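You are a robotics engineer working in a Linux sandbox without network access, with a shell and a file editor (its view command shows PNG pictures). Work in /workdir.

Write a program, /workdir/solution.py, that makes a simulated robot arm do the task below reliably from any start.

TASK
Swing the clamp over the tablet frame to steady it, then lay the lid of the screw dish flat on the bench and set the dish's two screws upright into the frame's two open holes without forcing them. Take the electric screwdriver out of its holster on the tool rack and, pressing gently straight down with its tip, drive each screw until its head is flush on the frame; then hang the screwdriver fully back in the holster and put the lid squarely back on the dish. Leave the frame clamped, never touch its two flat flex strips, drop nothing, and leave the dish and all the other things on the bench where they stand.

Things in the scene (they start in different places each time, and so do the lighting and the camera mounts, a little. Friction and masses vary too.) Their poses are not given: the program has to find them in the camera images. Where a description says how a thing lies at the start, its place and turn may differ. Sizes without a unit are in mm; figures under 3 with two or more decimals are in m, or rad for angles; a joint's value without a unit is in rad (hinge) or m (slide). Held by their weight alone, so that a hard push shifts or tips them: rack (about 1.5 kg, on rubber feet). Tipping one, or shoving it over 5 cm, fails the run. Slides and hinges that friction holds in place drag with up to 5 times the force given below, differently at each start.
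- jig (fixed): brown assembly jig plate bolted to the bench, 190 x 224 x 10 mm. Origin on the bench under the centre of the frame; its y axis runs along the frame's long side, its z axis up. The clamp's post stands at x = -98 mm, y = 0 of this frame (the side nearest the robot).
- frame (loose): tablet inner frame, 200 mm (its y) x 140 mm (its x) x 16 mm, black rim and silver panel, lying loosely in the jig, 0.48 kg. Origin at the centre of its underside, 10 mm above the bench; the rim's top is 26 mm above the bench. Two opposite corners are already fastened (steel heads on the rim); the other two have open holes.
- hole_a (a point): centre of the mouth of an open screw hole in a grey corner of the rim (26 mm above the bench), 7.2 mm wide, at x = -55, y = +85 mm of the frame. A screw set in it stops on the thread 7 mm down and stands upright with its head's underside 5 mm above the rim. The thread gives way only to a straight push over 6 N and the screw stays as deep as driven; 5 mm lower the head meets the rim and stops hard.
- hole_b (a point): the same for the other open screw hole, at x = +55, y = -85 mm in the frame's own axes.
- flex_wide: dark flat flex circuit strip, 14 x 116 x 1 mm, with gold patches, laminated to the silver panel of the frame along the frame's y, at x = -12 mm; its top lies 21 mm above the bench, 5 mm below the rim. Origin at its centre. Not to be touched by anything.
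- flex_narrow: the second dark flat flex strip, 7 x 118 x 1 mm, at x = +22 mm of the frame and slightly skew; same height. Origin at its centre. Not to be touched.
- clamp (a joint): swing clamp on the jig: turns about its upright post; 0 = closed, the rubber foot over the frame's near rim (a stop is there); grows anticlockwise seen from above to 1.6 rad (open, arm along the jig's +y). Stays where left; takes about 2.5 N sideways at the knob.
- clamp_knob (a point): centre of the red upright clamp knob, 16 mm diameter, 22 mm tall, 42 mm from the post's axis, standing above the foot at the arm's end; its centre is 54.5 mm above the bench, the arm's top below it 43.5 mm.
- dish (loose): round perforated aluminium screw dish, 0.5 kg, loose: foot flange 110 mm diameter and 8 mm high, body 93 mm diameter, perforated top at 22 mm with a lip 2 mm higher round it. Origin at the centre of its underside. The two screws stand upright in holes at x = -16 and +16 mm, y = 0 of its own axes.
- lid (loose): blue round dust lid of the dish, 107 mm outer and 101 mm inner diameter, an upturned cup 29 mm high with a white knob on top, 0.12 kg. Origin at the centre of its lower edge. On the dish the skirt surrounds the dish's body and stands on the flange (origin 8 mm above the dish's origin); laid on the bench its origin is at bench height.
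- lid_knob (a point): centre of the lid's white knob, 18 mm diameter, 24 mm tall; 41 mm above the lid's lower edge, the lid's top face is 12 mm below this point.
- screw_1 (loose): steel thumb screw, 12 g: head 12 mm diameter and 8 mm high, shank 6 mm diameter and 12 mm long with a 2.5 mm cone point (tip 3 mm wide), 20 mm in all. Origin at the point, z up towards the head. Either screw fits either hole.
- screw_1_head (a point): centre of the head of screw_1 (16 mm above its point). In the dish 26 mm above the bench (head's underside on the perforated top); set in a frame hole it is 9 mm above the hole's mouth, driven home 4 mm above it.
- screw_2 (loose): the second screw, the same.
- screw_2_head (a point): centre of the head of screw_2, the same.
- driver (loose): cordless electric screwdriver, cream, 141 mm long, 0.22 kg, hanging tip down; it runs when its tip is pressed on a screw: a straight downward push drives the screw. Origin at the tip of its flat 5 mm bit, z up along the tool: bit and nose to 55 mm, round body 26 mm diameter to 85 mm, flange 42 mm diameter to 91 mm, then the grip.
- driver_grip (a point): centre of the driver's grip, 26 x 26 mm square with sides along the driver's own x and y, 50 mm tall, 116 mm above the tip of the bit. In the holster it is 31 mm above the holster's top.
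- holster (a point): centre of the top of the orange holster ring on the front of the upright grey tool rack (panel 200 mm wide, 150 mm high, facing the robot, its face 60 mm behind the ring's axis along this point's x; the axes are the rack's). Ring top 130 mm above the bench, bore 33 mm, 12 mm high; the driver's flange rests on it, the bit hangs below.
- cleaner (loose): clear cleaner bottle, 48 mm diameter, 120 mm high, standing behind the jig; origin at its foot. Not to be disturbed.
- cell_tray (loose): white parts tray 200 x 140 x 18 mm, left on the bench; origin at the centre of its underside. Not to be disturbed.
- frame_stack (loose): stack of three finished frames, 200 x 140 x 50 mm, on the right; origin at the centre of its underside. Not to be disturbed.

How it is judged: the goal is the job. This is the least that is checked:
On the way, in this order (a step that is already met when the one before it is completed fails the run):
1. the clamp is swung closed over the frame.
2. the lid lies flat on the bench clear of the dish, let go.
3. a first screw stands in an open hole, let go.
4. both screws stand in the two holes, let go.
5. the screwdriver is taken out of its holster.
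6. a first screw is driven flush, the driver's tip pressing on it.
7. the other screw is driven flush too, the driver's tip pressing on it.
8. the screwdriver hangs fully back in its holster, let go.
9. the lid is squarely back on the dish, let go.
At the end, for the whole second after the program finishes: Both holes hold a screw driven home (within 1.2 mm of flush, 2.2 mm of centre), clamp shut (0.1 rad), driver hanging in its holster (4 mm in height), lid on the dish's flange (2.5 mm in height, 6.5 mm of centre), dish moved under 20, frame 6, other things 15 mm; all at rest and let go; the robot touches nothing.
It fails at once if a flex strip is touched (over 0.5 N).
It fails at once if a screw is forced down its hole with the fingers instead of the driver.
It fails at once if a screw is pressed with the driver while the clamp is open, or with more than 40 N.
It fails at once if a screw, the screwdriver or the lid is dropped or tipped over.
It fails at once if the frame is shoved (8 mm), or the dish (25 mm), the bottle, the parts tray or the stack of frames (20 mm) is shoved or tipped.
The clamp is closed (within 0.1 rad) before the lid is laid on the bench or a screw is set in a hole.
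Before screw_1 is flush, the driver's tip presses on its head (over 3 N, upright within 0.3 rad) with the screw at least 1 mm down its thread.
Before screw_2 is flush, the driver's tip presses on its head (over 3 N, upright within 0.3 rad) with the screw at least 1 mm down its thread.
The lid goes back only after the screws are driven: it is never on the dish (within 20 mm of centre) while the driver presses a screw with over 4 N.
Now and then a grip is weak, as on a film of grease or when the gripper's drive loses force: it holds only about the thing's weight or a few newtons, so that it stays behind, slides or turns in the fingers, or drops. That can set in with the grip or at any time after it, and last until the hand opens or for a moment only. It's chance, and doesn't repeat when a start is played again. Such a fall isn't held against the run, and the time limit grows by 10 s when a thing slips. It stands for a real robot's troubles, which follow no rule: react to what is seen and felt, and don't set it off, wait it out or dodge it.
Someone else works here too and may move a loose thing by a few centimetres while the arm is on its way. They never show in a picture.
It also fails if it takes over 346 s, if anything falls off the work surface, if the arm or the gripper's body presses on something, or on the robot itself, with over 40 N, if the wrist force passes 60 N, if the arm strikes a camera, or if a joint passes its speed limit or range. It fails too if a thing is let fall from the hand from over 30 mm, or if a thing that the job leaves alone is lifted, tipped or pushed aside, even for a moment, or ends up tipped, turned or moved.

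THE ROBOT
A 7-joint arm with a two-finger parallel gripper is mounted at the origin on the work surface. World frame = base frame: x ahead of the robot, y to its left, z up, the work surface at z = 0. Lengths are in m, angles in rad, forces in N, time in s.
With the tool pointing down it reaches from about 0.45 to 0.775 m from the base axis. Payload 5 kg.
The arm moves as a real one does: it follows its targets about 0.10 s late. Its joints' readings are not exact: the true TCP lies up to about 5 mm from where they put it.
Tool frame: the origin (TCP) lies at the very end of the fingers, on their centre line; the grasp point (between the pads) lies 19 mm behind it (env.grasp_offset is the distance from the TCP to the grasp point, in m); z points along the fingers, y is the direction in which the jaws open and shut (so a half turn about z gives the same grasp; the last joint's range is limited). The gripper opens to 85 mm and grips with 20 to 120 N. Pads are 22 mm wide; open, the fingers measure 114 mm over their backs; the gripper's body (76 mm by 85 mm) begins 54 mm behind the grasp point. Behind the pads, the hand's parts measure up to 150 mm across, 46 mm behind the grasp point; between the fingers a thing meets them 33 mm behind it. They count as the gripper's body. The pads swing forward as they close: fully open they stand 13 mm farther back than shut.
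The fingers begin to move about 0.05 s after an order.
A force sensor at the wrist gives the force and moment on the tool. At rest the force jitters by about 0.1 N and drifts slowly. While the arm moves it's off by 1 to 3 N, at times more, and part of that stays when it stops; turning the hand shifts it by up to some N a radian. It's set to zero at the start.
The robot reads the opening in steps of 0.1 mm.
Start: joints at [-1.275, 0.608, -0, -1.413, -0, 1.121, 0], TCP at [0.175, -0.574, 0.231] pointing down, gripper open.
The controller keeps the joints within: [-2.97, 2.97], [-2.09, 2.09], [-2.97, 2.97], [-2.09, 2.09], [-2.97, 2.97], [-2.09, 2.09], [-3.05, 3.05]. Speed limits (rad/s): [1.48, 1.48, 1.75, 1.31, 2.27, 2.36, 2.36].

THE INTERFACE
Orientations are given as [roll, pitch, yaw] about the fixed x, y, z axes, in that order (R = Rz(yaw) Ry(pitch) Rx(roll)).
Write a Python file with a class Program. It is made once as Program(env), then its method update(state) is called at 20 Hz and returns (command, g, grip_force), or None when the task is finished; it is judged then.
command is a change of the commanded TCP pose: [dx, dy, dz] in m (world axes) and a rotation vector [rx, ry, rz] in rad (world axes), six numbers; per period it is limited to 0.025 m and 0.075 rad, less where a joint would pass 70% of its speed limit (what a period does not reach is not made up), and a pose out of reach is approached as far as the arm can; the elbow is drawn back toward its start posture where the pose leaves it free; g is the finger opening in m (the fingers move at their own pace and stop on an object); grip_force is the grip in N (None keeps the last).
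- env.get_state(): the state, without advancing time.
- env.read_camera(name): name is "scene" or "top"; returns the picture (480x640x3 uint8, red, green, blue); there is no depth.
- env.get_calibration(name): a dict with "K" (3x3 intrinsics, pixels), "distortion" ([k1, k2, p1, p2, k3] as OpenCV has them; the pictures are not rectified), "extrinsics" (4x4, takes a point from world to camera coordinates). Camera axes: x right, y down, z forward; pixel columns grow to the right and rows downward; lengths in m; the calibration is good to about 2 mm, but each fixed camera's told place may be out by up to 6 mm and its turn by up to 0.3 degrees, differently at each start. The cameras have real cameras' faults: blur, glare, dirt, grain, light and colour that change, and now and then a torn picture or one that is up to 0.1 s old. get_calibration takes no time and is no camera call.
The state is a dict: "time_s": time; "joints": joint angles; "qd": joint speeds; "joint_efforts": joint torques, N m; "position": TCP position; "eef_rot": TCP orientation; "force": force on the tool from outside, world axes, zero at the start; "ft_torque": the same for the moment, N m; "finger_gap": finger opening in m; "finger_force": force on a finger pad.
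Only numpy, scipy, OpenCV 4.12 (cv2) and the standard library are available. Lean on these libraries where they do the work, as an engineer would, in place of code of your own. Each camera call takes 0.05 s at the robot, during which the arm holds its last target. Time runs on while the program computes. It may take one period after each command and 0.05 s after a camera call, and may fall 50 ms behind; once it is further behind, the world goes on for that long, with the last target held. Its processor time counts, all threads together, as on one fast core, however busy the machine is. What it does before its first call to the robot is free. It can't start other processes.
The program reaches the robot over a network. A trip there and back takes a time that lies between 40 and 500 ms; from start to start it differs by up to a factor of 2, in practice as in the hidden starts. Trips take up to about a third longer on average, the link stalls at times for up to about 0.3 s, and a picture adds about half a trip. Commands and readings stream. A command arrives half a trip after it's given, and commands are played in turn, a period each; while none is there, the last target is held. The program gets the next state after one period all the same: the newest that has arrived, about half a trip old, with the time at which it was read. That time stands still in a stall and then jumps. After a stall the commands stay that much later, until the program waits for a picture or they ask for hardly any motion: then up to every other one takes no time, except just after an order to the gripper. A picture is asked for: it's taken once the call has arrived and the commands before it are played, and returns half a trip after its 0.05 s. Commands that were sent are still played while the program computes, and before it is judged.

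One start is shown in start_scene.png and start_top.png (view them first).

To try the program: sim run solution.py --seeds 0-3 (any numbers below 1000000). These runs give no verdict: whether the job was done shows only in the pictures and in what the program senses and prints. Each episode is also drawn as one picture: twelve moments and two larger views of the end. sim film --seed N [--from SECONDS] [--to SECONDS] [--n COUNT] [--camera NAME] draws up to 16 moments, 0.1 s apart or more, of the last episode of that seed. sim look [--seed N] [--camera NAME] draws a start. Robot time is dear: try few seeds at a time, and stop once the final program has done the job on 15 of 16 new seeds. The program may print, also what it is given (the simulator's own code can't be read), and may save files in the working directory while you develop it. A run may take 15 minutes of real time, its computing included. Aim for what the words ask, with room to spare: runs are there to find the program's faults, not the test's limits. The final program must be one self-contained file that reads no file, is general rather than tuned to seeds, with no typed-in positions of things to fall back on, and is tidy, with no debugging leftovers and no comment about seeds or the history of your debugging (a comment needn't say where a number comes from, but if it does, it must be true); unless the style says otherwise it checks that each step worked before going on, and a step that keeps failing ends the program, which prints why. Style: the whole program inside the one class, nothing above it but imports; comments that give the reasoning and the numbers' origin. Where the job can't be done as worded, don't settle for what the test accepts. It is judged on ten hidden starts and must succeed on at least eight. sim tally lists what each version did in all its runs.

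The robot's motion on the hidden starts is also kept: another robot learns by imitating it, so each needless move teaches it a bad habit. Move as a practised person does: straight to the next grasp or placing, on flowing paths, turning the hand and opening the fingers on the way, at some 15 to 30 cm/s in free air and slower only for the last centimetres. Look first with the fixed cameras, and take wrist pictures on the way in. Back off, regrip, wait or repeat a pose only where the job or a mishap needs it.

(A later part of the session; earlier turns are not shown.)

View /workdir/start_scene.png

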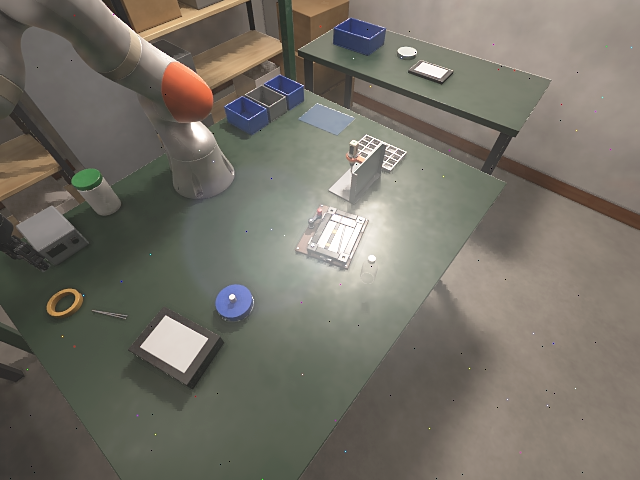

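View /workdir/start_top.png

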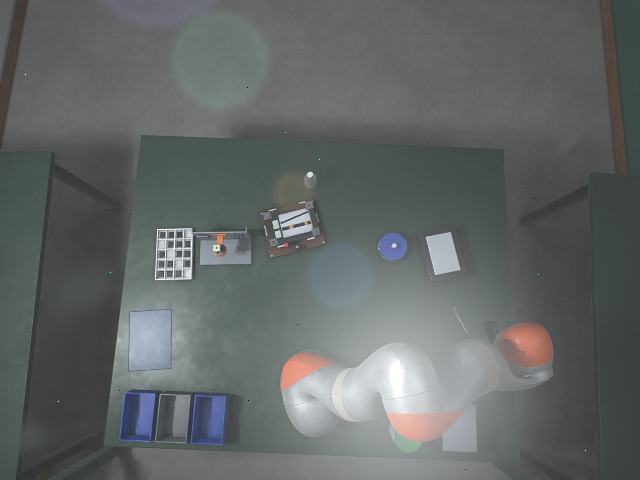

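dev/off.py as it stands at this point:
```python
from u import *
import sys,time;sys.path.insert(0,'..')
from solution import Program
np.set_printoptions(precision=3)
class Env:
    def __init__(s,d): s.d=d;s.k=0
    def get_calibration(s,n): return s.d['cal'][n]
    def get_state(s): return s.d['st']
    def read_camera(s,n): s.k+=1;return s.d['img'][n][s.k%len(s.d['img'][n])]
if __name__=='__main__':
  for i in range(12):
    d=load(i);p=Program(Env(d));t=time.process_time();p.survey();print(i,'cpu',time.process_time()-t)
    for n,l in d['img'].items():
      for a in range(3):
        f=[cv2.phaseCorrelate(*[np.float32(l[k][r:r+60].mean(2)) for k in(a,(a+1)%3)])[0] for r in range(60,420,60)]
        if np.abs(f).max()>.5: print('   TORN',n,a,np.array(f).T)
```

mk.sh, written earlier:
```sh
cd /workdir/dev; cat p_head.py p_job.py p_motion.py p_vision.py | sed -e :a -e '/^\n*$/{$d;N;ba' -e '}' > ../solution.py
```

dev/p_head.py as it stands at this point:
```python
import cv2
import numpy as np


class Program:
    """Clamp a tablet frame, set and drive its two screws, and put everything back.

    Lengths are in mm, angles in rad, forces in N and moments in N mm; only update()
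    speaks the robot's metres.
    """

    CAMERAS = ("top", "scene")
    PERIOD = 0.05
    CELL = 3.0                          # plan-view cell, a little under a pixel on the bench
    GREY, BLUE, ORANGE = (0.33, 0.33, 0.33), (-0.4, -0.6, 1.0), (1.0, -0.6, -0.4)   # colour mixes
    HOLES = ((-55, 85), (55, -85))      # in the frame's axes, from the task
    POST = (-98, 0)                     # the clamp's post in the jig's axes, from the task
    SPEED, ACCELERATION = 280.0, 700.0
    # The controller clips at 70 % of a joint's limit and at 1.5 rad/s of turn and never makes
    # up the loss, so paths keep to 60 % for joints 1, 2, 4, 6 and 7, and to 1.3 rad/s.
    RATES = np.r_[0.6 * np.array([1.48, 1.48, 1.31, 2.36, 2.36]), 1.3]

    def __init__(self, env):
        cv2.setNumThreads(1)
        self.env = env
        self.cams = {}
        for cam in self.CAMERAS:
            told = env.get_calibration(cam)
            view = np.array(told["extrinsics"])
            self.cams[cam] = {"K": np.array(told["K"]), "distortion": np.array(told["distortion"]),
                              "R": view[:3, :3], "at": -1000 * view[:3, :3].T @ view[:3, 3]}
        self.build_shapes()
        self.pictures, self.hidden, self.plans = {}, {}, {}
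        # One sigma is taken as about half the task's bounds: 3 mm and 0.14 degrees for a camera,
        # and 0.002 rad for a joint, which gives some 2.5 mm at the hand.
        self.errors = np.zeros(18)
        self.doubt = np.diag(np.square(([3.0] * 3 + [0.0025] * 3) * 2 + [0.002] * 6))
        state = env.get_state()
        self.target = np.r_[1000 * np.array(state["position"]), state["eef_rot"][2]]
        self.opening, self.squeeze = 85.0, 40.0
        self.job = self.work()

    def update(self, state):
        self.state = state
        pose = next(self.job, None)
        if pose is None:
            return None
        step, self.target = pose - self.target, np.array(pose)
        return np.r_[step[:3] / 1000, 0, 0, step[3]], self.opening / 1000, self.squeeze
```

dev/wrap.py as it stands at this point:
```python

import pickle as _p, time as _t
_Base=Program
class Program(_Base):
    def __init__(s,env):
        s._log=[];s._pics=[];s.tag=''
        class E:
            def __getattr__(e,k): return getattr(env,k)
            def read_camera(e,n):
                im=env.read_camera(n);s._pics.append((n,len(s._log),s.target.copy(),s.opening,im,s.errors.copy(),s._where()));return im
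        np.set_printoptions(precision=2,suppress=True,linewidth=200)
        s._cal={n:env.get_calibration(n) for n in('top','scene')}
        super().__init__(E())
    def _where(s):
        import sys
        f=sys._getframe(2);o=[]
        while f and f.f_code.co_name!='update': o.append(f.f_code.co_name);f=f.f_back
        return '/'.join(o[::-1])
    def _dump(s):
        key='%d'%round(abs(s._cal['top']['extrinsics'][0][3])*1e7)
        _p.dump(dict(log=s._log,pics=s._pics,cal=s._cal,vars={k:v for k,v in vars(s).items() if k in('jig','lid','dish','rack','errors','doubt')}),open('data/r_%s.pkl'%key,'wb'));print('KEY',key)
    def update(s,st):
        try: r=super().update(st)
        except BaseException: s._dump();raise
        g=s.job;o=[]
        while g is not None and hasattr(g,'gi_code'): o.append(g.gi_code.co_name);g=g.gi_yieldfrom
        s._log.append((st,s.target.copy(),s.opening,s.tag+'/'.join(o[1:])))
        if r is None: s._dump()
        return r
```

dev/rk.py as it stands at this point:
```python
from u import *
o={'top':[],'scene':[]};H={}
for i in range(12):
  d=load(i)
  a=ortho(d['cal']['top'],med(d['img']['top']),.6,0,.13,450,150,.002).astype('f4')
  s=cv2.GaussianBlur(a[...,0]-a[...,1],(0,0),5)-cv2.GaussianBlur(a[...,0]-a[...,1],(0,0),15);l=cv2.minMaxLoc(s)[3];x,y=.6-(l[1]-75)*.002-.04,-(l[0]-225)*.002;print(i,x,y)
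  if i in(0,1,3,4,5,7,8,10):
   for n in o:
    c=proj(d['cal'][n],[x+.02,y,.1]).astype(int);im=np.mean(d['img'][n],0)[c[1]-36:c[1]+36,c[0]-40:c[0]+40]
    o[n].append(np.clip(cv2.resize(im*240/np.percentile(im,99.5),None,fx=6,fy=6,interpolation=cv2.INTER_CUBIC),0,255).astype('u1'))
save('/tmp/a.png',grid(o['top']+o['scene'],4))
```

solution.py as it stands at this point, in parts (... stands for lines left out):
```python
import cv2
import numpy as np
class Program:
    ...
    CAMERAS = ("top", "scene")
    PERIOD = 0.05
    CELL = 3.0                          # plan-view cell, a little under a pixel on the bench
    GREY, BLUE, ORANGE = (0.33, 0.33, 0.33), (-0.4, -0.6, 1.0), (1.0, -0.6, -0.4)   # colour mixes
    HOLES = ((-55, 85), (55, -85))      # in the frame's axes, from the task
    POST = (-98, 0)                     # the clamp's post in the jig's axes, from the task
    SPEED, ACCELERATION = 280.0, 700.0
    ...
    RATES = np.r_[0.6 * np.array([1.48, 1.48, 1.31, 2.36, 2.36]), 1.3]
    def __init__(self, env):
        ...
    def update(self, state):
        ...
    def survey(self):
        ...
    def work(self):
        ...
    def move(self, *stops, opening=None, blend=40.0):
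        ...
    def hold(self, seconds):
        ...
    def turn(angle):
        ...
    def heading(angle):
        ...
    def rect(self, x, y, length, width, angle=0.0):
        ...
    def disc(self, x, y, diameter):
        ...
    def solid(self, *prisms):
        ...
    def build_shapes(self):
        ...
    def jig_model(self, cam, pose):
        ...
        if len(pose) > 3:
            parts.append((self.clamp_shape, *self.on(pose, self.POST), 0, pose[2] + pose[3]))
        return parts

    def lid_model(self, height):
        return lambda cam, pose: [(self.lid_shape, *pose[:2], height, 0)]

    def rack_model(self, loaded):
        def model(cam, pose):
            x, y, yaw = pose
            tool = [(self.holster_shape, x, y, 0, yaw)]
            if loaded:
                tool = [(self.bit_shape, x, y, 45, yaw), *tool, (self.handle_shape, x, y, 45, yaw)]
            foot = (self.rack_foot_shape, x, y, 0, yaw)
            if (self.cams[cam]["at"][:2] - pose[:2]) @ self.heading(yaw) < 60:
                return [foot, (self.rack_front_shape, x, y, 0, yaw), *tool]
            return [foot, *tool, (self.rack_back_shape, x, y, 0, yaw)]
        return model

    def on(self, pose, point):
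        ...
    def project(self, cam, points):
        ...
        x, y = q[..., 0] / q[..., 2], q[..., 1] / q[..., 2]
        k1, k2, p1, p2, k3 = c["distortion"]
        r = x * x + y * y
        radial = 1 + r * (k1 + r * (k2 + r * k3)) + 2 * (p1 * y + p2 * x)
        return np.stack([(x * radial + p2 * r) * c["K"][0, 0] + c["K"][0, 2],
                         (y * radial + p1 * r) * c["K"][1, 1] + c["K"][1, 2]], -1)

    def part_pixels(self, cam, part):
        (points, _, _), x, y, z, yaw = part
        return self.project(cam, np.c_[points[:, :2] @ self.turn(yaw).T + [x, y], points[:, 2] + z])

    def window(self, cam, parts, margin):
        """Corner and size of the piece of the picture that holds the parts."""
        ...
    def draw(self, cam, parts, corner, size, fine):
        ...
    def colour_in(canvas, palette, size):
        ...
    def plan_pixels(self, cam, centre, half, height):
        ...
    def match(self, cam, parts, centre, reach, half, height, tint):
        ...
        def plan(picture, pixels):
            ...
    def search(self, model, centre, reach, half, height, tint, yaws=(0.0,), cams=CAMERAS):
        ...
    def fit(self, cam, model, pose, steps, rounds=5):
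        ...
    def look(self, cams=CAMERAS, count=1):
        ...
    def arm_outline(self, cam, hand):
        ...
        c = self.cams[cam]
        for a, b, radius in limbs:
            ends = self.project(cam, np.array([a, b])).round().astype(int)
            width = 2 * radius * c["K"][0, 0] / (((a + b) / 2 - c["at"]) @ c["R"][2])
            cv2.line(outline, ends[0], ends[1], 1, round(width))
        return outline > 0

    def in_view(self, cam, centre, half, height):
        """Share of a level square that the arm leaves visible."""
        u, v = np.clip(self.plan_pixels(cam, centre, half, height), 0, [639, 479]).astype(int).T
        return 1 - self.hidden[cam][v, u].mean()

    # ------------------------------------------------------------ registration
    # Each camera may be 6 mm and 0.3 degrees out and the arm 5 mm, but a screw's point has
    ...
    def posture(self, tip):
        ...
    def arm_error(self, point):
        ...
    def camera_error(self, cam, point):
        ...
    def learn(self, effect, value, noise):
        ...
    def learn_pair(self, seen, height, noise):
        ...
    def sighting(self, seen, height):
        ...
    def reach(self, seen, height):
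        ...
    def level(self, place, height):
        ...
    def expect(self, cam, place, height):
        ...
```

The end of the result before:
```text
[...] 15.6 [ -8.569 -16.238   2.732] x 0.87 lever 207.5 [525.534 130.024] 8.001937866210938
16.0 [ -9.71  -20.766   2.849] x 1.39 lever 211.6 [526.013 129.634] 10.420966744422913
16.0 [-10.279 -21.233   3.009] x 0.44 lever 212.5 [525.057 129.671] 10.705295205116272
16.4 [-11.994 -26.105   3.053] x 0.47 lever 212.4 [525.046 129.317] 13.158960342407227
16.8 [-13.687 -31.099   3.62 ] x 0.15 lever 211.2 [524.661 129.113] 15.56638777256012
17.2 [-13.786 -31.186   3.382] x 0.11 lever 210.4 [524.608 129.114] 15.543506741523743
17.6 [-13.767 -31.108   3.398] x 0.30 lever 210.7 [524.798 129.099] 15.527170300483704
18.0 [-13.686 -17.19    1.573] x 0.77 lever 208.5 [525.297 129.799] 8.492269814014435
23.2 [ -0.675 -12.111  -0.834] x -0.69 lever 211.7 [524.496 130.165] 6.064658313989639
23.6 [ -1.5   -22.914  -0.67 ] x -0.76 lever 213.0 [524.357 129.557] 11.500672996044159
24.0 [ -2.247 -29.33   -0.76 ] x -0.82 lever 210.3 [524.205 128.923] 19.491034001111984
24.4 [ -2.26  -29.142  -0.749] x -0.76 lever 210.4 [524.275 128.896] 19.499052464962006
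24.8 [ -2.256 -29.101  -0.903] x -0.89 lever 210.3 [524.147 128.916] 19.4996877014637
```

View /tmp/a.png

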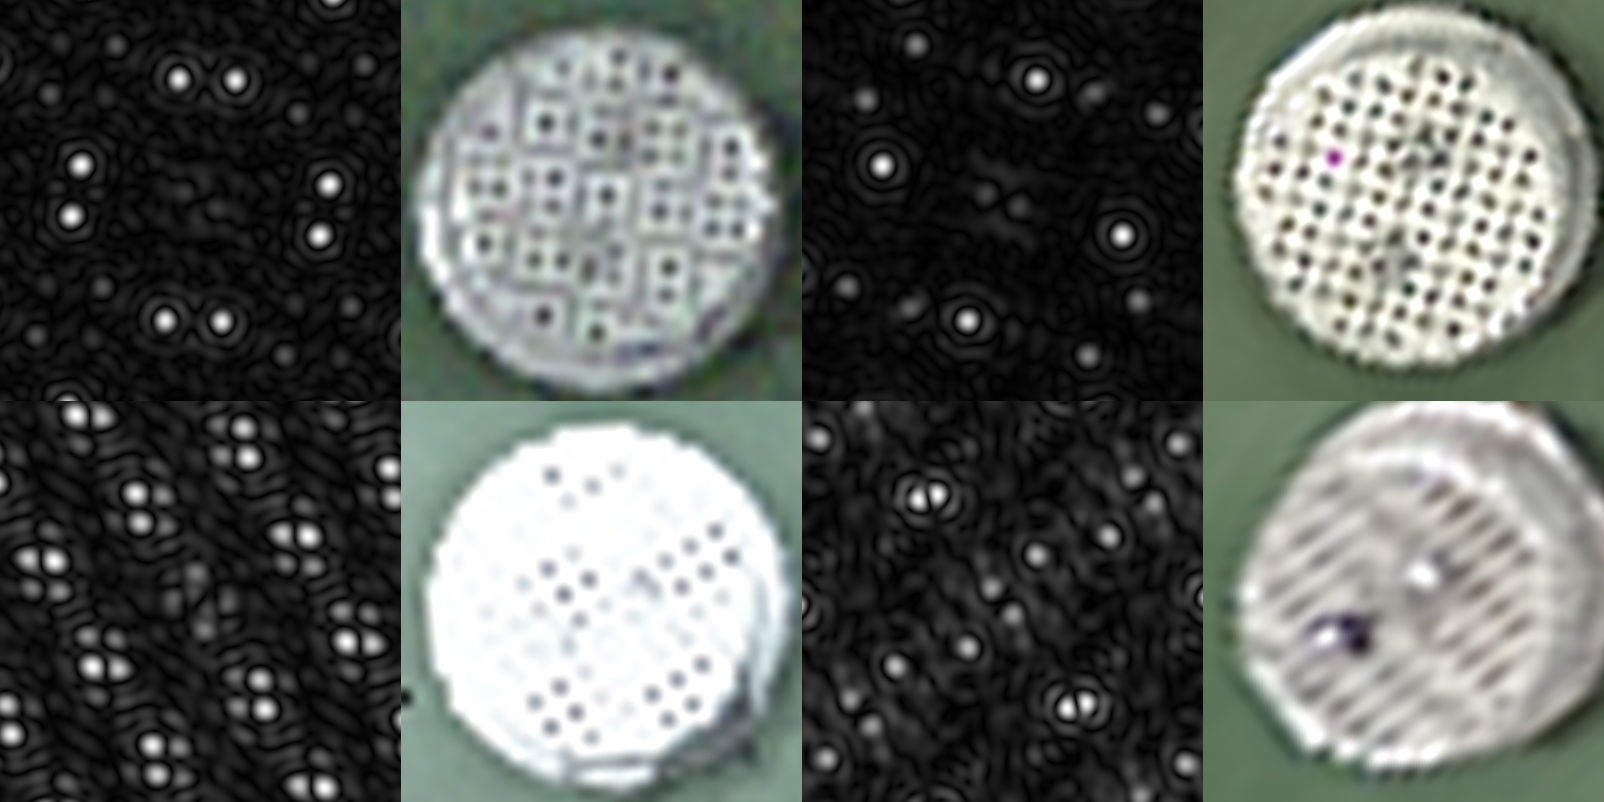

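```bash
cd /workdir/dev; python3 - <<'E'
s=open('p_head.py').read()
s=s[:s.index("        state = env.get_state()")]+'''        state = env.get_state()
        self.target = np.r_[1000 * np.array(state["position"]), state["eef_rot"][2]]
        self.opening, self.squeeze = 85.0, 20.0
        self.sent, self.wrenches = deque(maxlen=30), deque(maxlen=6)
        self.lags, self.lag = deque(maxlen=200), 0.5
        self.unloaded = np.zeros(6)
        self.firm_grip, self.slipped = None, False
        self.jig, self.lid, self.dish, self.rack = {}, {}, {}, {}      # {camera: pose as seen}
        self.job = self.work()

    def update(self, state):
        self.sense(state)
        try:
            pose = next(self.job, None)
        except self.GaveUp as reason:
            print(f"Stopped at {state['time_s']:.0f} s: {reason}")
            return None
        if pose is None:
            return None
        step, self.target = pose - self.target, np.array(pose)
        self.sent.appendleft(self.target[:3])
        return np.r_[step[:3] / 1000, 0, 0, step[3]], self.opening / 1000, self.squeeze

    def sense(self, state):
        self.tip = 1000 * np.array(state["position"])
        self.yaw = state["eef_rot"][2]
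        self.gap, self.pad_force = 1000 * state["finger_gap"], state["finger_force"]
        self.wrenches.append(np.r_[state["force"], 1000 * np.array(state["ft_torque"])])
        self.load = self.wrenches[-1] - self.unloaded
        # The time from an order to its reading (link and arm together) shows in fast moves
        # as the age of the order that the reading matches.
        if len(self.sent) == self.sent.maxlen:
            age = np.linalg.norm(np.array(self.sent) - self.tip, axis=1)[:-1].argmin()
            if np.linalg.norm(self.sent[age] - self.sent[age + 1]) > 3:
                self.lags.append((age + 1) * self.PERIOD)
                self.lag = np.median(self.lags)
        # A sound grip holds its force to a few percent; a weak one loses 40 % or more.
        if self.firm_grip and self.pad_force < 0.8 * self.firm_grip:
            self.slipped = True

'''
s=s.replace("import cv2","from collections import deque\n\nimport cv2",1).replace('''
    def __init__''','''    DOWN = np.array([0, 0, -1.0, 0])
    TRIES = 4

    class GaveUp(Exception):
        """A step kept failing."""

    def __init__''')
open('p_head.py','w').write(s)
s=open('p_motion.py').read()
s+='''    def here(self, height, speed=SPEED):
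        """A stop straight above or below the hand."""
        return (*self.target[:2], height, self.target[3], speed)

    def route(self, place, height, yaw, hanging=15):
        """Stops up, across and down to a pose. What hangs below the fingertips passes 15 mm
        over the bottle (120 high), and near the rack 20 mm over the driver in it (186)."""
        line = np.linspace(self.target[:2], place, 30)
        rack = next(iter(self.rack.values()))
        beside = abs((line - self.on(rack, (20, 0))) @ self.turn(rack[2])) - [60, 100]
        near_rack = np.linalg.norm(np.maximum(beside, 0), axis=1).min() < 45
        cruise = max(135 + hanging, 206 + min(hanging, 30) if near_rack else 0, height, self.target[2])
        if np.linalg.norm(line[-1] - line[0]) < 90 and not near_rack:
            cruise = max(height, self.target[2])
        stops = [self.here(cruise)] if cruise > self.target[2] + 1 else []
        stops.append((*place, cruise, yaw))
        return stops + ([(*place, height, yaw)] if cruise > height + 1 else [])

    def nearest_yaw(self, yaw, to=None):
        """A half turn gives the same grasp: take the nearer one."""
        to = self.target[3] if to is None else to
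        return to + (yaw - to + np.pi / 2) % np.pi - np.pi / 2

    def feel(self, way, distance, lead, touched=None):
        """Creep along `way` until something is touched (by default: pushes up by 1.5 N), and
        say whether it was. News of a touch is `lag` old, so the pace is set to run on by only
        `lead` mm; the arm was measured to give 20 to 30 N/mm downward and 7 N/mm sideways."""
        start, sent, waited = self.target, 0.0, 0.0
        while waited < self.lag + 1.0:
            done = (self.tip - start[:3]) @ way[:3]
            arriving = done < 0.1       # the sensor still shows the move before: follow its zero
            if touched() if touched else self.load[2] > (5.0 if arriving else 1.5):
                return True
            if arriving and not touched:
                self.unloaded = np.median(self.wrenches, 0)
            if done > distance - lead / 2:
                return False
            if sent < distance and sent - max(done, 0) < 1.4 * lead:
                sent, waited = min(sent + lead * self.PERIOD / self.lag, distance), 0.0
            else:
                waited += self.PERIOD
            yield start + way * sent
        return False

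    def grasp(self, width, force):
        """Close on a thing and say whether it is held firmly. The pads give, so the opening
        reads up to 2 mm less than the thing's width."""
        self.opening, self.squeeze = 0.0, force
        steady = 0
        for _ in range(round((self.lag + 1.2) / self.PERIOD)):
            yield self.target
            steady = steady + 1 if self.pad_force > 0.85 * force and abs(self.gap + 1 - width) < 2.5 else 0
            if steady == 2:
                self.firm_grip, self.slipped = force, False
                return True
            if self.gap < 2:
                break
        return False

    def release(self, opening):
        self.firm_grip, self.opening = None, opening
        yield from self.hold(0.25)      # 0.05 s to start, then about 150 mm/s

    def carry(self, *stops, **options):
        """Move with a thing in the hand; stop and return False if the fingers close on air."""
        for pose in self.move(*stops, **options):
            if self.gap < 4:
                step = pose - self.target
                for share in np.linspace(0.8, 0.2, 4):
                    yield self.target + share * step
                return False
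            yield pose
        return True

'''
open('p_motion.py','w').write(s)
s=open('p_vision.py').read()
s=s.replace('''    def rack_model(''','''    def dish_model(self, cam, pose):
        return [(self.dish_shape, *pose[:2], 0, 0)]

    def rack_model(''')
s=s.replace('''    def in_view(self, cam, centre, half, height):
        """Share of a level square that the arm leaves visible."""''','''    def in_view(self, cam, hand, centre, half, height):
        """Share of a level square that the arm leaves visible."""''').replace("1 - self.hidden[cam][v, u]","1 - self.arm_outline(cam, np.array(hand))[v, u]")
s=s.replace('''    def part_pixels''','''    def unproject(self, cam, pixels, height):
        """x and y of the points at a height that pixels show."""
        c = self.cams[cam]
        rays = cv2.undistortPoints(np.float64(pixels), c["K"], c["distortion"])[:, 0]
        rays = np.c_[rays, np.ones(len(rays))] @ c["R"]
        return (c["at"] + rays * (height - c["at"][2]) / rays[:, 2:])[:, :2]

    def part_pixels''')
open('p_vision.py','w').write(s)
E
cat > p_job.py <<'E'
    # ----------------------------------------------------------------- the job

    def work(self):
        self.survey()
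        yield from self.insist(self.close_clamp)
        yield from self.insist(self.lay_lid_aside)
        # The far hole comes first, so that no screw is carried over one already standing.
        dish = self.reach(self.dish, 22)
        for hole in sorted(self.HOLES, key=lambda h: -np.linalg.norm(self.reach(self.on_jig(h), 26) - dish)):
            yield from self.insist(self.set_screw, hole)
        yield from self.insist(self.take_driver)
        # Likewise the far screw, which leaves the driver next to its holster.
        for hole in sorted(self.HOLES, key=lambda h: -np.linalg.norm(self.seats[h] - self.target[:2])):
            yield from self.insist(self.drive_screw, hole)
        yield from self.insist(self.hang_driver)
        yield from self.insist(self.cover_dish)
        print("Done: frame clamped, both screws flush, driver in its holster, lid on the dish.")

    def insist(self, step, *arguments):
        """Run a step until it works; a step returns what went wrong, or nothing."""
        for _ in range(self.TRIES):
            trouble = yield from step(*arguments)
            if not trouble:
                return
            print(f"{step.__name__}: {trouble}")
        raise self.GaveUp(f"{step.__name__} failed {self.TRIES} times: {trouble}")

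    def on_jig(self, point):
        return {cam: self.on(pose, point) for cam, pose in self.jig.items()}

    def close_clamp(self):
        """Straddle the knob and sweep it round with the inside of one finger, which needs no
        grip and cannot bind. Where the pad first meets the knob and where the knob meets its
        stop tie the cameras to the arm in two directions."""
        jig_yaw, angle = np.mean(list(self.jig.values()), 0)[2:]
        self.opening = 44.0
        play = self.opening / 2 - 8     # from a pad to the knob when that is midway

        def knob(swing):
            return self.on_jig(self.POST + 42 * self.heading(swing))

        def hand(swing, short, height=54):
            """The hand with its pushing pad `short` mm from the knob."""
            back = self.heading(jig_yaw + swing + np.pi / 2)
            return (*(self.reach(knob(swing), 58) + (short - play) * back), height, jig_yaw + swing)

        def push(swing, distance, lead, threshold, noise):
            back = self.heading(jig_yaw + swing + np.pi / 2)
            if not (yield from self.feel(np.r_[-back, 0, 0], distance, lead, lambda: self.pad_force > threshold())):
                return False
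            # The finger was measured to bend 0.13 mm per newton of its reading.
            felt = self.tip[:2] @ back + self.gap / 2 - 8 + 0.13 * self.pad_force
            place, effect = self.sighting(knob(swing), 58)
            return self.learn(back @ effect, felt - back @ place, noise)

        start = hand(angle, 11)
        yield from self.move(*self.route(start[:2], 78, start[3]), (*start, 70))
        if not (yield from push(angle, 26, 5.0, lambda: 0.3, 0.5)):
            yield from self.move(self.here(150))
            return "the knob is not where it was seen"
        # Sweep to 9 mm short of the stop (the doubt about its place), noting the hinge's drag.
        drag = []
        arc = [(*hand(swing, 0), 75) for swing in np.linspace(angle, 0.4, 5)[1:]]
        for pose in self.move(*arc, (*hand(0, 9), 75)):
            drag.append(self.pad_force)
            yield pose
        shut = yield from push(0, 22, 2.2, lambda: 1.25 * np.median(drag) + 1.5, 0.3)
        yield from self.move((*hand(0, 6), 80))
        return None if shut else "the clamp's stop was not felt where it should be"

    def take_lid(self, yaw, base, measure):
        """Grip the knob of the lid, whose lower edge is at `base`; returns the fingertips'
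        height over that edge. If asked to measure, the fingertips first come to rest on the
        lid's top, which gives the arm's error in height."""
        place = self.reach(self.lid, base + 29)
        top = self.level(place, base + 29)
        self.opening = 36.0
        setback = 1.0       # of the fingertips at this opening, on the arc that gives 13 at 85
        yield from self.move((*place, top + 45, yaw), (*place, top + 22, yaw), (*place, top + 3, yaw, 60))
        if measure:
            if not (yield from self.feel(self.DOWN, 12, 1.0, lambda: self.pad_force > 0.3)):
                return None
            top = self.tip[2] + setback + 0.05 * self.pad_force
            self.learn(self.arm_error(np.r_[place, top])[2], top - base - 29, 0.2)
            yield from self.move(self.here(top + 2))
        if (yield from self.grasp(18, 25.0)):
            return self.target[2] - top + 29
        return None

    def lower_lid(self, place, yaw, base, hanging):
        """Carry the lid over a place, lower it till it rests and let go; returns the height
        of its edge then, or None if it was lost on the way."""
        rest = self.level(place, base) + hanging
        # The edge passes 15 mm over the clamp's knob (65.5), the tallest thing near the dish.
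        cruise = rest - base + 80
        if not (yield from self.carry(self.here(cruise), (*place, cruise, yaw), (*place, rest + 22, yaw),
                                      (*place, rest + 1.5, yaw, 45), blend=30)):
            yield from self.release(36.0)
            return None
        yield from self.feel(self.DOWN, 12, 0.7)
        height = base + self.tip[2] - rest
        yield from self.release(36.0)
        return height

    def lay_lid_aside(self):
        yaw = self.target[3]
        yield from self.approach(self.reach(self.lid, 37), 37, 36, yaw, 36.0)
        self.refind_lid(8)
        self.dish = dict(self.lid)
        spot = self.free_spot()
        hanging = yield from self.take_lid(yaw, 8, measure=True)
        if hanging is None:
            yield from self.release(36.0)
            return "the lid's knob was not gripped firmly"
        picked = self.target
        quarter = -np.pi / 2 if yaw > np.arctan2(spot[1], spot[0]) else np.pi / 2
        height = yield from self.lower_lid(spot, yaw + quarter, 0, hanging)
        if height is None:
            return "the lid slipped out of the fingers"
        laid = self.target
        self.lid = {cam: self.expect(cam, spot, 29) for cam in self.CAMERAS}
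        view = self.vantage(self.reach(self.dish, 22), 22, 39, yaw)
        if self.in_view("scene", view, spot, 45, 29) < 0.7:
            view = self.vantage(spot, 29, 36, yaw)
        yield from self.move(self.here(view[2]), view)
        self.look(["scene"])
        self.refind_lid(0, keep=0)
        self.learn_from_lid(picked, laid)
        return None

    def learn_from_lid(self, picked, laid):
        """The jaws centre the knob, so the lid lies exactly on their line where it was let go.
        Its offset along the pads is unknown but the same as when it was picked up a quarter
        turn earlier. Together that ties the cameras to the arm in x and y beside the dish."""
        (before, was), (after, now) = self.sighting(self.dish, 37), self.sighting(self.lid, 29)
        jaws, pads, pads_before = (self.heading(a) for a in (laid[3] + np.pi / 2, laid[3], picked[3]))
        self.learn(jaws @ now, jaws @ (laid[:2] - after), 0.3)
        if not self.slipped:
            self.learn(pads @ now - pads_before @ was,
                       pads @ (laid[:2] - after) - pads_before @ (picked[:2] - before), 0.4)

    def set_screw(self, hole):
        jig_yaw = self.nearest_yaw(np.mean([pose[2] for pose in self.jig.values()]))
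        yield from self.approach(self.reach(self.dish, 22), 22, 39, jig_yaw, 26.0)
        yield from self.find_screws()
        side = self.screws[0]
        place = self.reach({cam: self.on(pose, (side, 0)) for cam, pose in self.dish.items()}, 22)
        # At the hole the jaws open along the frame, clear of the bottle behind it. Here they
        # keep as near to that as the other screw allows (a pad turned 0.7 rad clears it by 7).
        line = self.nearest_yaw(next(iter(self.dish.values()))[2], jig_yaw)
        yaw = np.clip(jig_yaw, line - 0.7, line + 0.7) if len(self.screws) == 2 else jig_yaw
        grip = self.level(place, 23.5)      # fingertips 1.5 over the perforated top ...
        hanging = 13.5                      # ... and so 13.5 over the screw's point
        yield from self.move((*place, grip + 45, yaw), (*place, grip + 18, yaw), (*place, grip, yaw, 50))
        if not (yield from self.grasp(12, 25.0)):
            yield from self.release(26.0)
            return "the screw was not gripped firmly"
        seat = self.reach(self.on_jig(hole), 26)
        mouth = self.level(seat, 26) + hanging
        if not (yield from self.carry(self.here(grip + 14, 80), *self.route(seat, mouth + 18, jig_yaw),
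                                      (*seat, mouth + 2, jig_yaw, 45), blend=60)):
            yield from self.release(26.0)
            return "the screw slipped out of the fingers"
        yield from self.enter_hole(mouth)
        self.seats[hole] = self.target[:2]
        self.screws.pop(0)
        yield from self.release(26.0)
        return None

    def enter_hole(self, mouth):
        """Lower the screw 5.5 mm into the hole, 1.5 short of the thread, so that the fingers
        never load it. If the cone meets the hole's edge, the side force points to the centre;
        if the point lands on the rim, try around."""
        centre = self.target[:2]
        around = [radius * self.heading(a) for radius, n in ((2.6, 6), (5.0, 12))
                  for a in np.linspace(0, 2 * np.pi, n, endpoint=False)]
        for _ in range(30):
            if not (yield from self.feel(self.DOWN, self.target[2] - mouth + 5.5, 0.9)):
                return
            height = self.tip[2]
            if height < mouth - 4.5:
                yield from self.move(self.here(height + 0.3))
                return
            yield from self.hold(self.lag)
            side = self.side_force(228)
            print('  contact', height - mouth, self.load, side)
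            if np.linalg.norm(side) > 0.4 * self.load[2]:
                place, lift = self.target[:2] + 0.9 * side / np.linalg.norm(side), 0.3
            elif around:
                place, lift = centre + around.pop(0), 1.0
            else:
                break
            yield from self.move(self.here(height + lift), (*place, height + lift, self.target[3]))
            yield from self.hold(self.lag)
        raise self.GaveUp("the screw does not enter its hole")

    def side_force(self, lever):
        """Level force at a point `lever` below the sensor (215 above the fingertips, measured),
        from the moments, which are far less noisy than the forces."""
        return np.array([-self.load[4], self.load[3]]) / lever

    def holster_pose(self):
        yaw = self.nearest_yaw(np.mean([pose[2] for pose in self.rack.values()]))
        return self.reach(self.rack, 130), yaw

    def take_driver(self):
        """The jaws open along the rack's panel; the fingertips end 1.5 mm over the flange,
        which backs them up should the grip slide under load."""
        place, yaw = self.holster_pose()
        yield from self.approach(place, 150, 24, yaw, 50.0)
        self.refind_rack(loaded=True)
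        place, yaw = self.holster_pose()
        grip = self.level(place, 137.5)
        self.reach_down = 92.5      # from the fingertips to the bit's tip
        yield from self.move((*place, 205, yaw), (*place, grip + 20, yaw, 150), (*place, grip, yaw, 60), blend=15)
        if not (yield from self.grasp(26, 80.0)):
            yield from self.release(50.0)
            return "the driver was not gripped firmly"
        self.hung = self.target[:2] - place
        return None

    def drive_screw(self, hole):
        seat, yaw = self.seats[hole], self.target[3]
        head = self.level(seat, 39 + self.reach_down)
        if self.target[2] > 132:
            stops = self.route(seat, head + 20, yaw, hanging=self.reach_down + 45)
        else:
            stops = [self.here(head + 50), (*seat, head + 50, yaw), (*seat, head + 20, yaw)]
        if not (yield from self.carry(*stops, (*seat, head + 2.5, yaw, 45), blend=30)):
            raise self.GaveUp("the driver slipped out of the fingers")
        if not (yield from self.feel(self.DOWN, 9, 0.7)):
            raise self.GaveUp("no screw under the driver")
        first = self.tip[2]
        print('  head at', first - head)
        yield from self.feel(self.DOWN, 9, 0.5, lambda: self.load[2] > 24)
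        print('  driven', first - self.tip[2], self.load)
        return None

    def hang_driver(self):
        place, yaw = self.holster_pose()
        yield from self.carry(*self.route(place, 165 + self.reach_down, yaw, hanging=self.reach_down + 30), blend=30)
        self.look(["scene"])
        self.refind_rack(loaded=False)
        place, yaw = self.holster_pose()
        rest = self.level(place, 45 + self.reach_down)
        yield from self.carry((*place, rest + 100, yaw), (*place, rest + 45, yaw, 150), (*place, rest + 1.5, yaw, 50))
        yield from self.feel(self.DOWN, 6, 0.6)
        print('  hung', self.tip[2] - rest, self.load)
        yield from self.release(50.0)
        return None

    def cover_dish(self):
        yaw = self.target[3]
        yield from self.approach(self.reach(self.lid, 29), 29, 36, yaw, 36.0)
        self.refind_lid(0)
        hanging = yield from self.take_lid(yaw, 0, measure=False)
        if hanging is None:
            yield from self.release(36.0)
            return "the lid's knob was not gripped firmly"
        height = yield from self.lower_lid(self.reach(self.dish, 22), yaw, 8, hanging)
        print('  lid at', height)
        yield from self.move(self.here(130))
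        self.look()
        return None

    # ---------------------------------------------------------- finding things

    def survey(self):
        """Find the lid, the rack and the jig anywhere in the arm's reach, in both cameras."""
        self.seats, self.screws = {}, [-16, 16]
        middle, reach = np.array([590.0, 0.0]), (210, 510)
        for _ in range(self.TRIES):
            self.look(count=2)
            self.first_pictures = dict(self.pictures)
            lid, rack = self.lid_model(8), self.rack_model(True)
            self.lid = self.refine(lid, self.search(lid, middle, reach, 75, 37, self.BLUE)[0], [1, 1, 0], 0.6)
            ring = self.sighting(self.search(rack, middle, reach, 66, 130, self.ORANGE)[0], 130)[0]
            rough = self.search(rack, ring, 24, 120, 130, self.GREY, np.arange(-0.56, 0.6, 0.08))[0]
            self.rack = self.refine(rack, rough, [1, 1, 0.01], 0.35)
            rough = self.search(self.jig_model, middle, reach, 102, 22, self.GREY, np.arange(-0.72, 0.8, 0.12))[0]
            rough = self.refine(self.jig_model, rough, [1.5, 1.5, 0.02], 0.5)
            rough = {cam: np.r_[pose, self.clamp_angle(cam, pose)] for cam, pose in rough.items()}
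            self.jig = self.refine(self.jig_model, rough, [1, 1, 0.01, 0.03], 0.72)
            if self.lid and self.rack and self.jig:
                break
        else:
            raise self.GaveUp("the cameras do not show the jig, the lid and the rack")
        # The noises are the scatter between the cameras' fits.
        self.learn_pair(self.lid, 37, 0.4)
        for hole in self.HOLES:
            self.learn_pair(self.on_jig(hole), 22, 0.4)
        self.learn_pair(self.rack, 120, 1.0)

    def refine(self, model, rough, steps, least):
        """Fit a model in each camera; keep the views in which it explains the picture."""
        fits = {cam: self.fit(cam, model, pose, steps) for cam, pose in rough.items()}
        return {cam: pose for cam, (pose, explained) in fits.items() if explained > least}

    def clamp_angle(self, cam, jig):
        """The reddest point on the knob's circle."""
        angles = np.arange(-0.1, 1.75, 0.03)
        arc = self.on(jig, self.POST) + 42 * self.heading(jig[2] + angles).T
        pixels = np.float32(self.project(cam, np.c_[arc, np.full(len(arc), 58)]))
        colours = cv2.remap(cv2.blur(self.pictures[cam], (3, 3)), pixels[None], None, cv2.INTER_LINEAR)[0]
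        return angles[np.argmax(colours @ [1, -1.3, 0.3])]

    def vantage(self, place, height, half, yaw):
        """The hand pose nearest above a thing from which the scene camera still sees it."""
        away = place - self.cams["scene"]["at"][:2]
        away /= np.linalg.norm(away)
        for distance in range(0, 121, 15):
            spot = place + distance * away
            hand = (*spot * max(1, 440 / np.linalg.norm(spot)), max(height + 80, 135), yaw)
            if self.in_view("scene", hand, place, half, height) > 0.97:
                break
        return hand

    def approach(self, place, height, half, yaw, opening):
        """Go to a thing and look at it from as near as possible: it may have been moved."""
        view = self.vantage(place, height, half, yaw)
        if np.linalg.norm(self.target[:3] - view[:3]) > 25:
            yield from self.move(*self.route(view[:2], *view[2:], hanging=0), opening=opening, blend=55)
            self.look(["scene"])
        self.opening = opening

    def refind(self, known, model, half, height, tint, steps, least, keep):
        """Look for a thing within 90 mm of where it was. Unless it has moved by over `keep`
        the earlier, unobstructed views of it stay in use."""
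        cam = "scene"
        before = known.get(cam)
        if before is None:
            before = np.r_[self.expect(cam, self.reach(known, height), height), known["top"][2:]]
        yaws = before[2] + np.array([0, -0.12, 0.12, -0.24, 0.24]) if steps[2] else (0.0,)
        rough, score = self.search(model, before[:2], 90, half, height, tint, yaws, [cam])
        found = self.refine(model, rough, steps, least)
        print('  refind', height, score, found and found[cam][:2] - before[:2])
        if found and np.linalg.norm(found[cam][:2] - before[:2]) < keep:
            return known
        return found

    def refind_lid(self, base, keep=1.5):
        found = self.refind(self.lid, self.lid_model(base), 75, base + 29, self.BLUE, [1, 1, 0], 0.5, keep)
        self.lid = found or self.lid
        return bool(found)

    def refind_rack(self, loaded):
        found = self.refind(self.rack, self.rack_model(loaded), 66, 130, self.ORANGE, [1, 1, 0.01], 0.3, 3.0)
        self.rack = found or self.rack
        return bool(found)

    def find_screws(self):
        centre = self.expect("scene", self.reach(self.dish, 22), 22)
        rough, score = self.search(self.dish_model, centre, 90, 69, 22, self.GREY, cams=["scene"])
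        pose, explained = self.fit("scene", self.dish_model, rough["scene"], [1, 1, 0])
        grid, strength, heads = self.read_perforations("scene", pose[:2])
        print('  dish', score, explained, pose[:2] - centre, grid[:2] - centre, grid[2], strength, heads)
        if len(self.screws) == 2:
            grid[2] += np.pi / 2 * (heads[1] + heads[3] > heads[0] + heads[2])
        else:
            before = self.dish["scene"][2]
            grid[2] = before + (grid[2] - before + np.pi / 4) % (np.pi / 2) - np.pi / 4
        self.dish = {"scene": grid}
        yield from ()

    def read_perforations(self, cam, centre):
        """The screws hardly stand out, but the perforations do: in the pictures they form an
        8 mm square grid along the dish's axes with a hole at the centre. Its direction and
        phase give the pose up to quarter turns. Returns that pose, the grid's signal to noise
        ratio, and how badly the grid is disturbed at the four places a head can be."""
        wave = 2 * np.pi / 8
        middle = self.project(cam, np.r_[centre, 22]).astype(int)
        pixels = np.clip(np.mgrid[-22:23, -22:23].reshape(2, -1).T + middle, 0, [639, 479])
        points = self.unproject(cam, pixels, 22) - centre
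        inside = np.linalg.norm(points, axis=1) < 38
        pixels, points = pixels[inside], points[inside]
        grey = self.pictures[cam][pixels[:, 1], pixels[:, 0]].mean(1)
        dark = (grey.mean() - grey) / (grey.std() + 1e-6)
        angles = np.linspace(0, np.pi, 314, endpoint=False)
        waves = (dark @ np.exp(1j * wave * points @ self.heading(angles))).reshape(2, -1)
        # Aliases are as strong as the grid, but rarely in phase with the dish's outline.
        best = (abs(waves) + 0.5 * waves.real).sum(0).argmax()
        yaw, phases = angles[best], np.angle(waves[:, best])
        shift = self.turn(yaw) @ phases / wave
        u, v = (wave * (points - shift) @ self.turn(yaw)).T
        basis = np.c_[np.ones(len(u)), points, np.cos(u), np.cos(v), np.cos(u + v), np.cos(u - v),
                      np.cos(2 * u), np.cos(2 * v)]
        level = self.unproject(cam, pixels, 26) - centre - shift
        heads = [np.linalg.norm(level - 16 * self.heading(yaw + k * np.pi / 2), axis=1) < 8 for k in range(4)]
        bare = ~np.any(heads, 0)
        misfit = (dark - basis @ np.linalg.lstsq(basis[bare], dark[bare], rcond=None)[0]) ** 2
        strength = abs(waves[:, best]) / np.sqrt(len(dark))
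        return np.r_[centre + shift, yaw], strength, np.array([misfit[h].mean() for h in heads]) / (misfit[bare].mean() + 1e-6)

    def free_spot(self):
        """The nearest bare bench for the lid: within reach, 25 mm clear of the dish, away from
        the jig and the rack, and with no edges in either camera's picture within 80 mm."""
        dish = self.reach(self.dish, 22)
        half = 360
        cells = np.moveaxis(np.mgrid[-half:half + 1:self.CELL, -half:half + 1:self.CELL], 0, -1)
        distance, radius = np.linalg.norm(cells, axis=2), np.linalg.norm(cells + dish, axis=2)
        cost = np.where((distance > 135) & (distance < 280) & (radius > 450) & (radius < 740), distance, np.inf)
        for seen, centre, size in ((self.jig, (-15, 0), (95, 112)), (self.rack, (20, 0), (90, 130))):
            pose = next(iter(seen.values()))
            outside = np.maximum(abs((cells + dish - self.on(pose, centre)) @ self.turn(pose[2])) - size, 0)
            cost[np.linalg.norm(outside, axis=2) < 80] = np.inf
        views = [(cam, picture, None) for cam, picture in self.first_pictures.items()]
        for cam, picture, hidden in views + [("scene", self.pictures["scene"], self.hidden["scene"])]:
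            pixels = self.plan_pixels(cam, self.expect(cam, dish, 0), half, 0)
            plan = cv2.GaussianBlur(np.log(cv2.remap(picture, pixels, None, cv2.INTER_LINEAR) + 20), (0, 0), 1.2)
            edges = np.linalg.norm(plan - cv2.GaussianBlur(plan, (0, 0), 2.5), axis=2)
            busy = np.uint8(edges > max(0.04, 4 * np.median(edges)))
            if hidden is not None:
                busy[cv2.remap(cv2.dilate(np.uint8(hidden), np.ones((15, 15))), pixels, None, cv2.INTER_NEAREST) > 0] = 0
            _, patch, stats, _ = cv2.connectedComponentsWithStats(busy)
            busy[stats[patch, cv2.CC_STAT_AREA] < 25] = 0      # specks and dead pixels
            room = self.CELL * cv2.distanceTransform(1 - busy, cv2.DIST_L2, 5)
            cost += 0.15 * np.maximum(90 - room, 0) ** 2
        return dish + cells[np.unravel_index(cost.argmin(), cost.shape)]

E
sh mk.sh; cat > off2.py <<'E'
from off import *
o=[]
for i in range(12):
    d=load(i);p=Program(Env(d));p.survey();p.dish=p.lid;t=time.process_time();s=p.free_spot();print(i,list(p.jig),list(p.rack),s,time.process_time()-t)
    a=ortho(d['cal']['top'],d['img']['top'][0],.55,0,.0,640,320,.002);cv2.circle(a,(int(320-s[1]/2),int(160-(s[0]-550)/2)),27,(255,0,0));o.append(a)
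save('/tmp/a.png',grid(o,3))
E
export OPENBLAS_NUM_THREADS=1;python3 off2.py
python3 - <<'E'
s=open('wrap.py').read()
s+='''    def learn(s,e,v,n):
        e2=np.atleast_2d(e);sur=v-e2@s.errors;sd=np.sqrt(np.diag(e2@s.doubt@e2.T));r=super().learn(e,v,n)
        if len(e2)==1 or not r: print('  learn',sur,sd,r)
        return r
'''
open('wrap.py','w').write(s)
E
```

View /tmp/a.png

```text
0 ['top', 'scene'] ['top', 'scene'] [ 640.863 -298.54 ] 0.03125998200000002
1 ['top', 'scene'] ['top', 'scene'] [439.688 227.712] 0.018396967000000042
2 ['top', 'scene'] ['top', 'scene'] [ 488.273 -231.529] 0.018982527000000138
3 ['top', 'scene'] ['top', 'scene'] [627.87  334.681] 0.01781600700000019
4 ['top', 'scene'] ['top', 'scene'] [ 381.792 -375.017] 0.017427346000000288
5 ['top', 'scene'] ['top', 'scene'] [ 711.987 -139.237] 0.01694093600000013
6 ['top', 'scene'] ['top', 'scene'] [ 600.998 -305.209] 0.017311246999999863
7 ['top', 'scene'] ['top', 'scene'] [676.744 298.354] 0.015793136000000096
8 ['top', 'scene'] ['top', 'scene'] [ 405.7   -197.461] 0.015767646000000024
9 ['top', 'scene'] ['top', 'scene'] [646.819 317.98 ] 0.01601751600000023
Traceback (most recent call last):
  File "/workdir/dev/off2.py", line 4, in <module>
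    d=load(i);p=Program(Env(d));p.survey();p.dish=p.lid;t=time.process_time();s=p.free_spot();print(i,list(p.jig),list(p.rack),s,time.process_time()-t)
                                ~~~~~~~~^^
  File "/workdir/dev/../solution.py", line 375, in survey
    self.learn_pair(self.on_jig(hole), 22, 0.4)
    ~~~~~~~~~~~~~~~^^^^^^^^^^^^^^^^^^^^^^^^^^^^
  File "/workdir/dev/../solution.py", line 970, in learn_pair
    (a, p), (b, q) = seen.items()
    ^^^^^^^^^^^^^^
ValueError: not enough values to unpack (expected 2, got 1)
```

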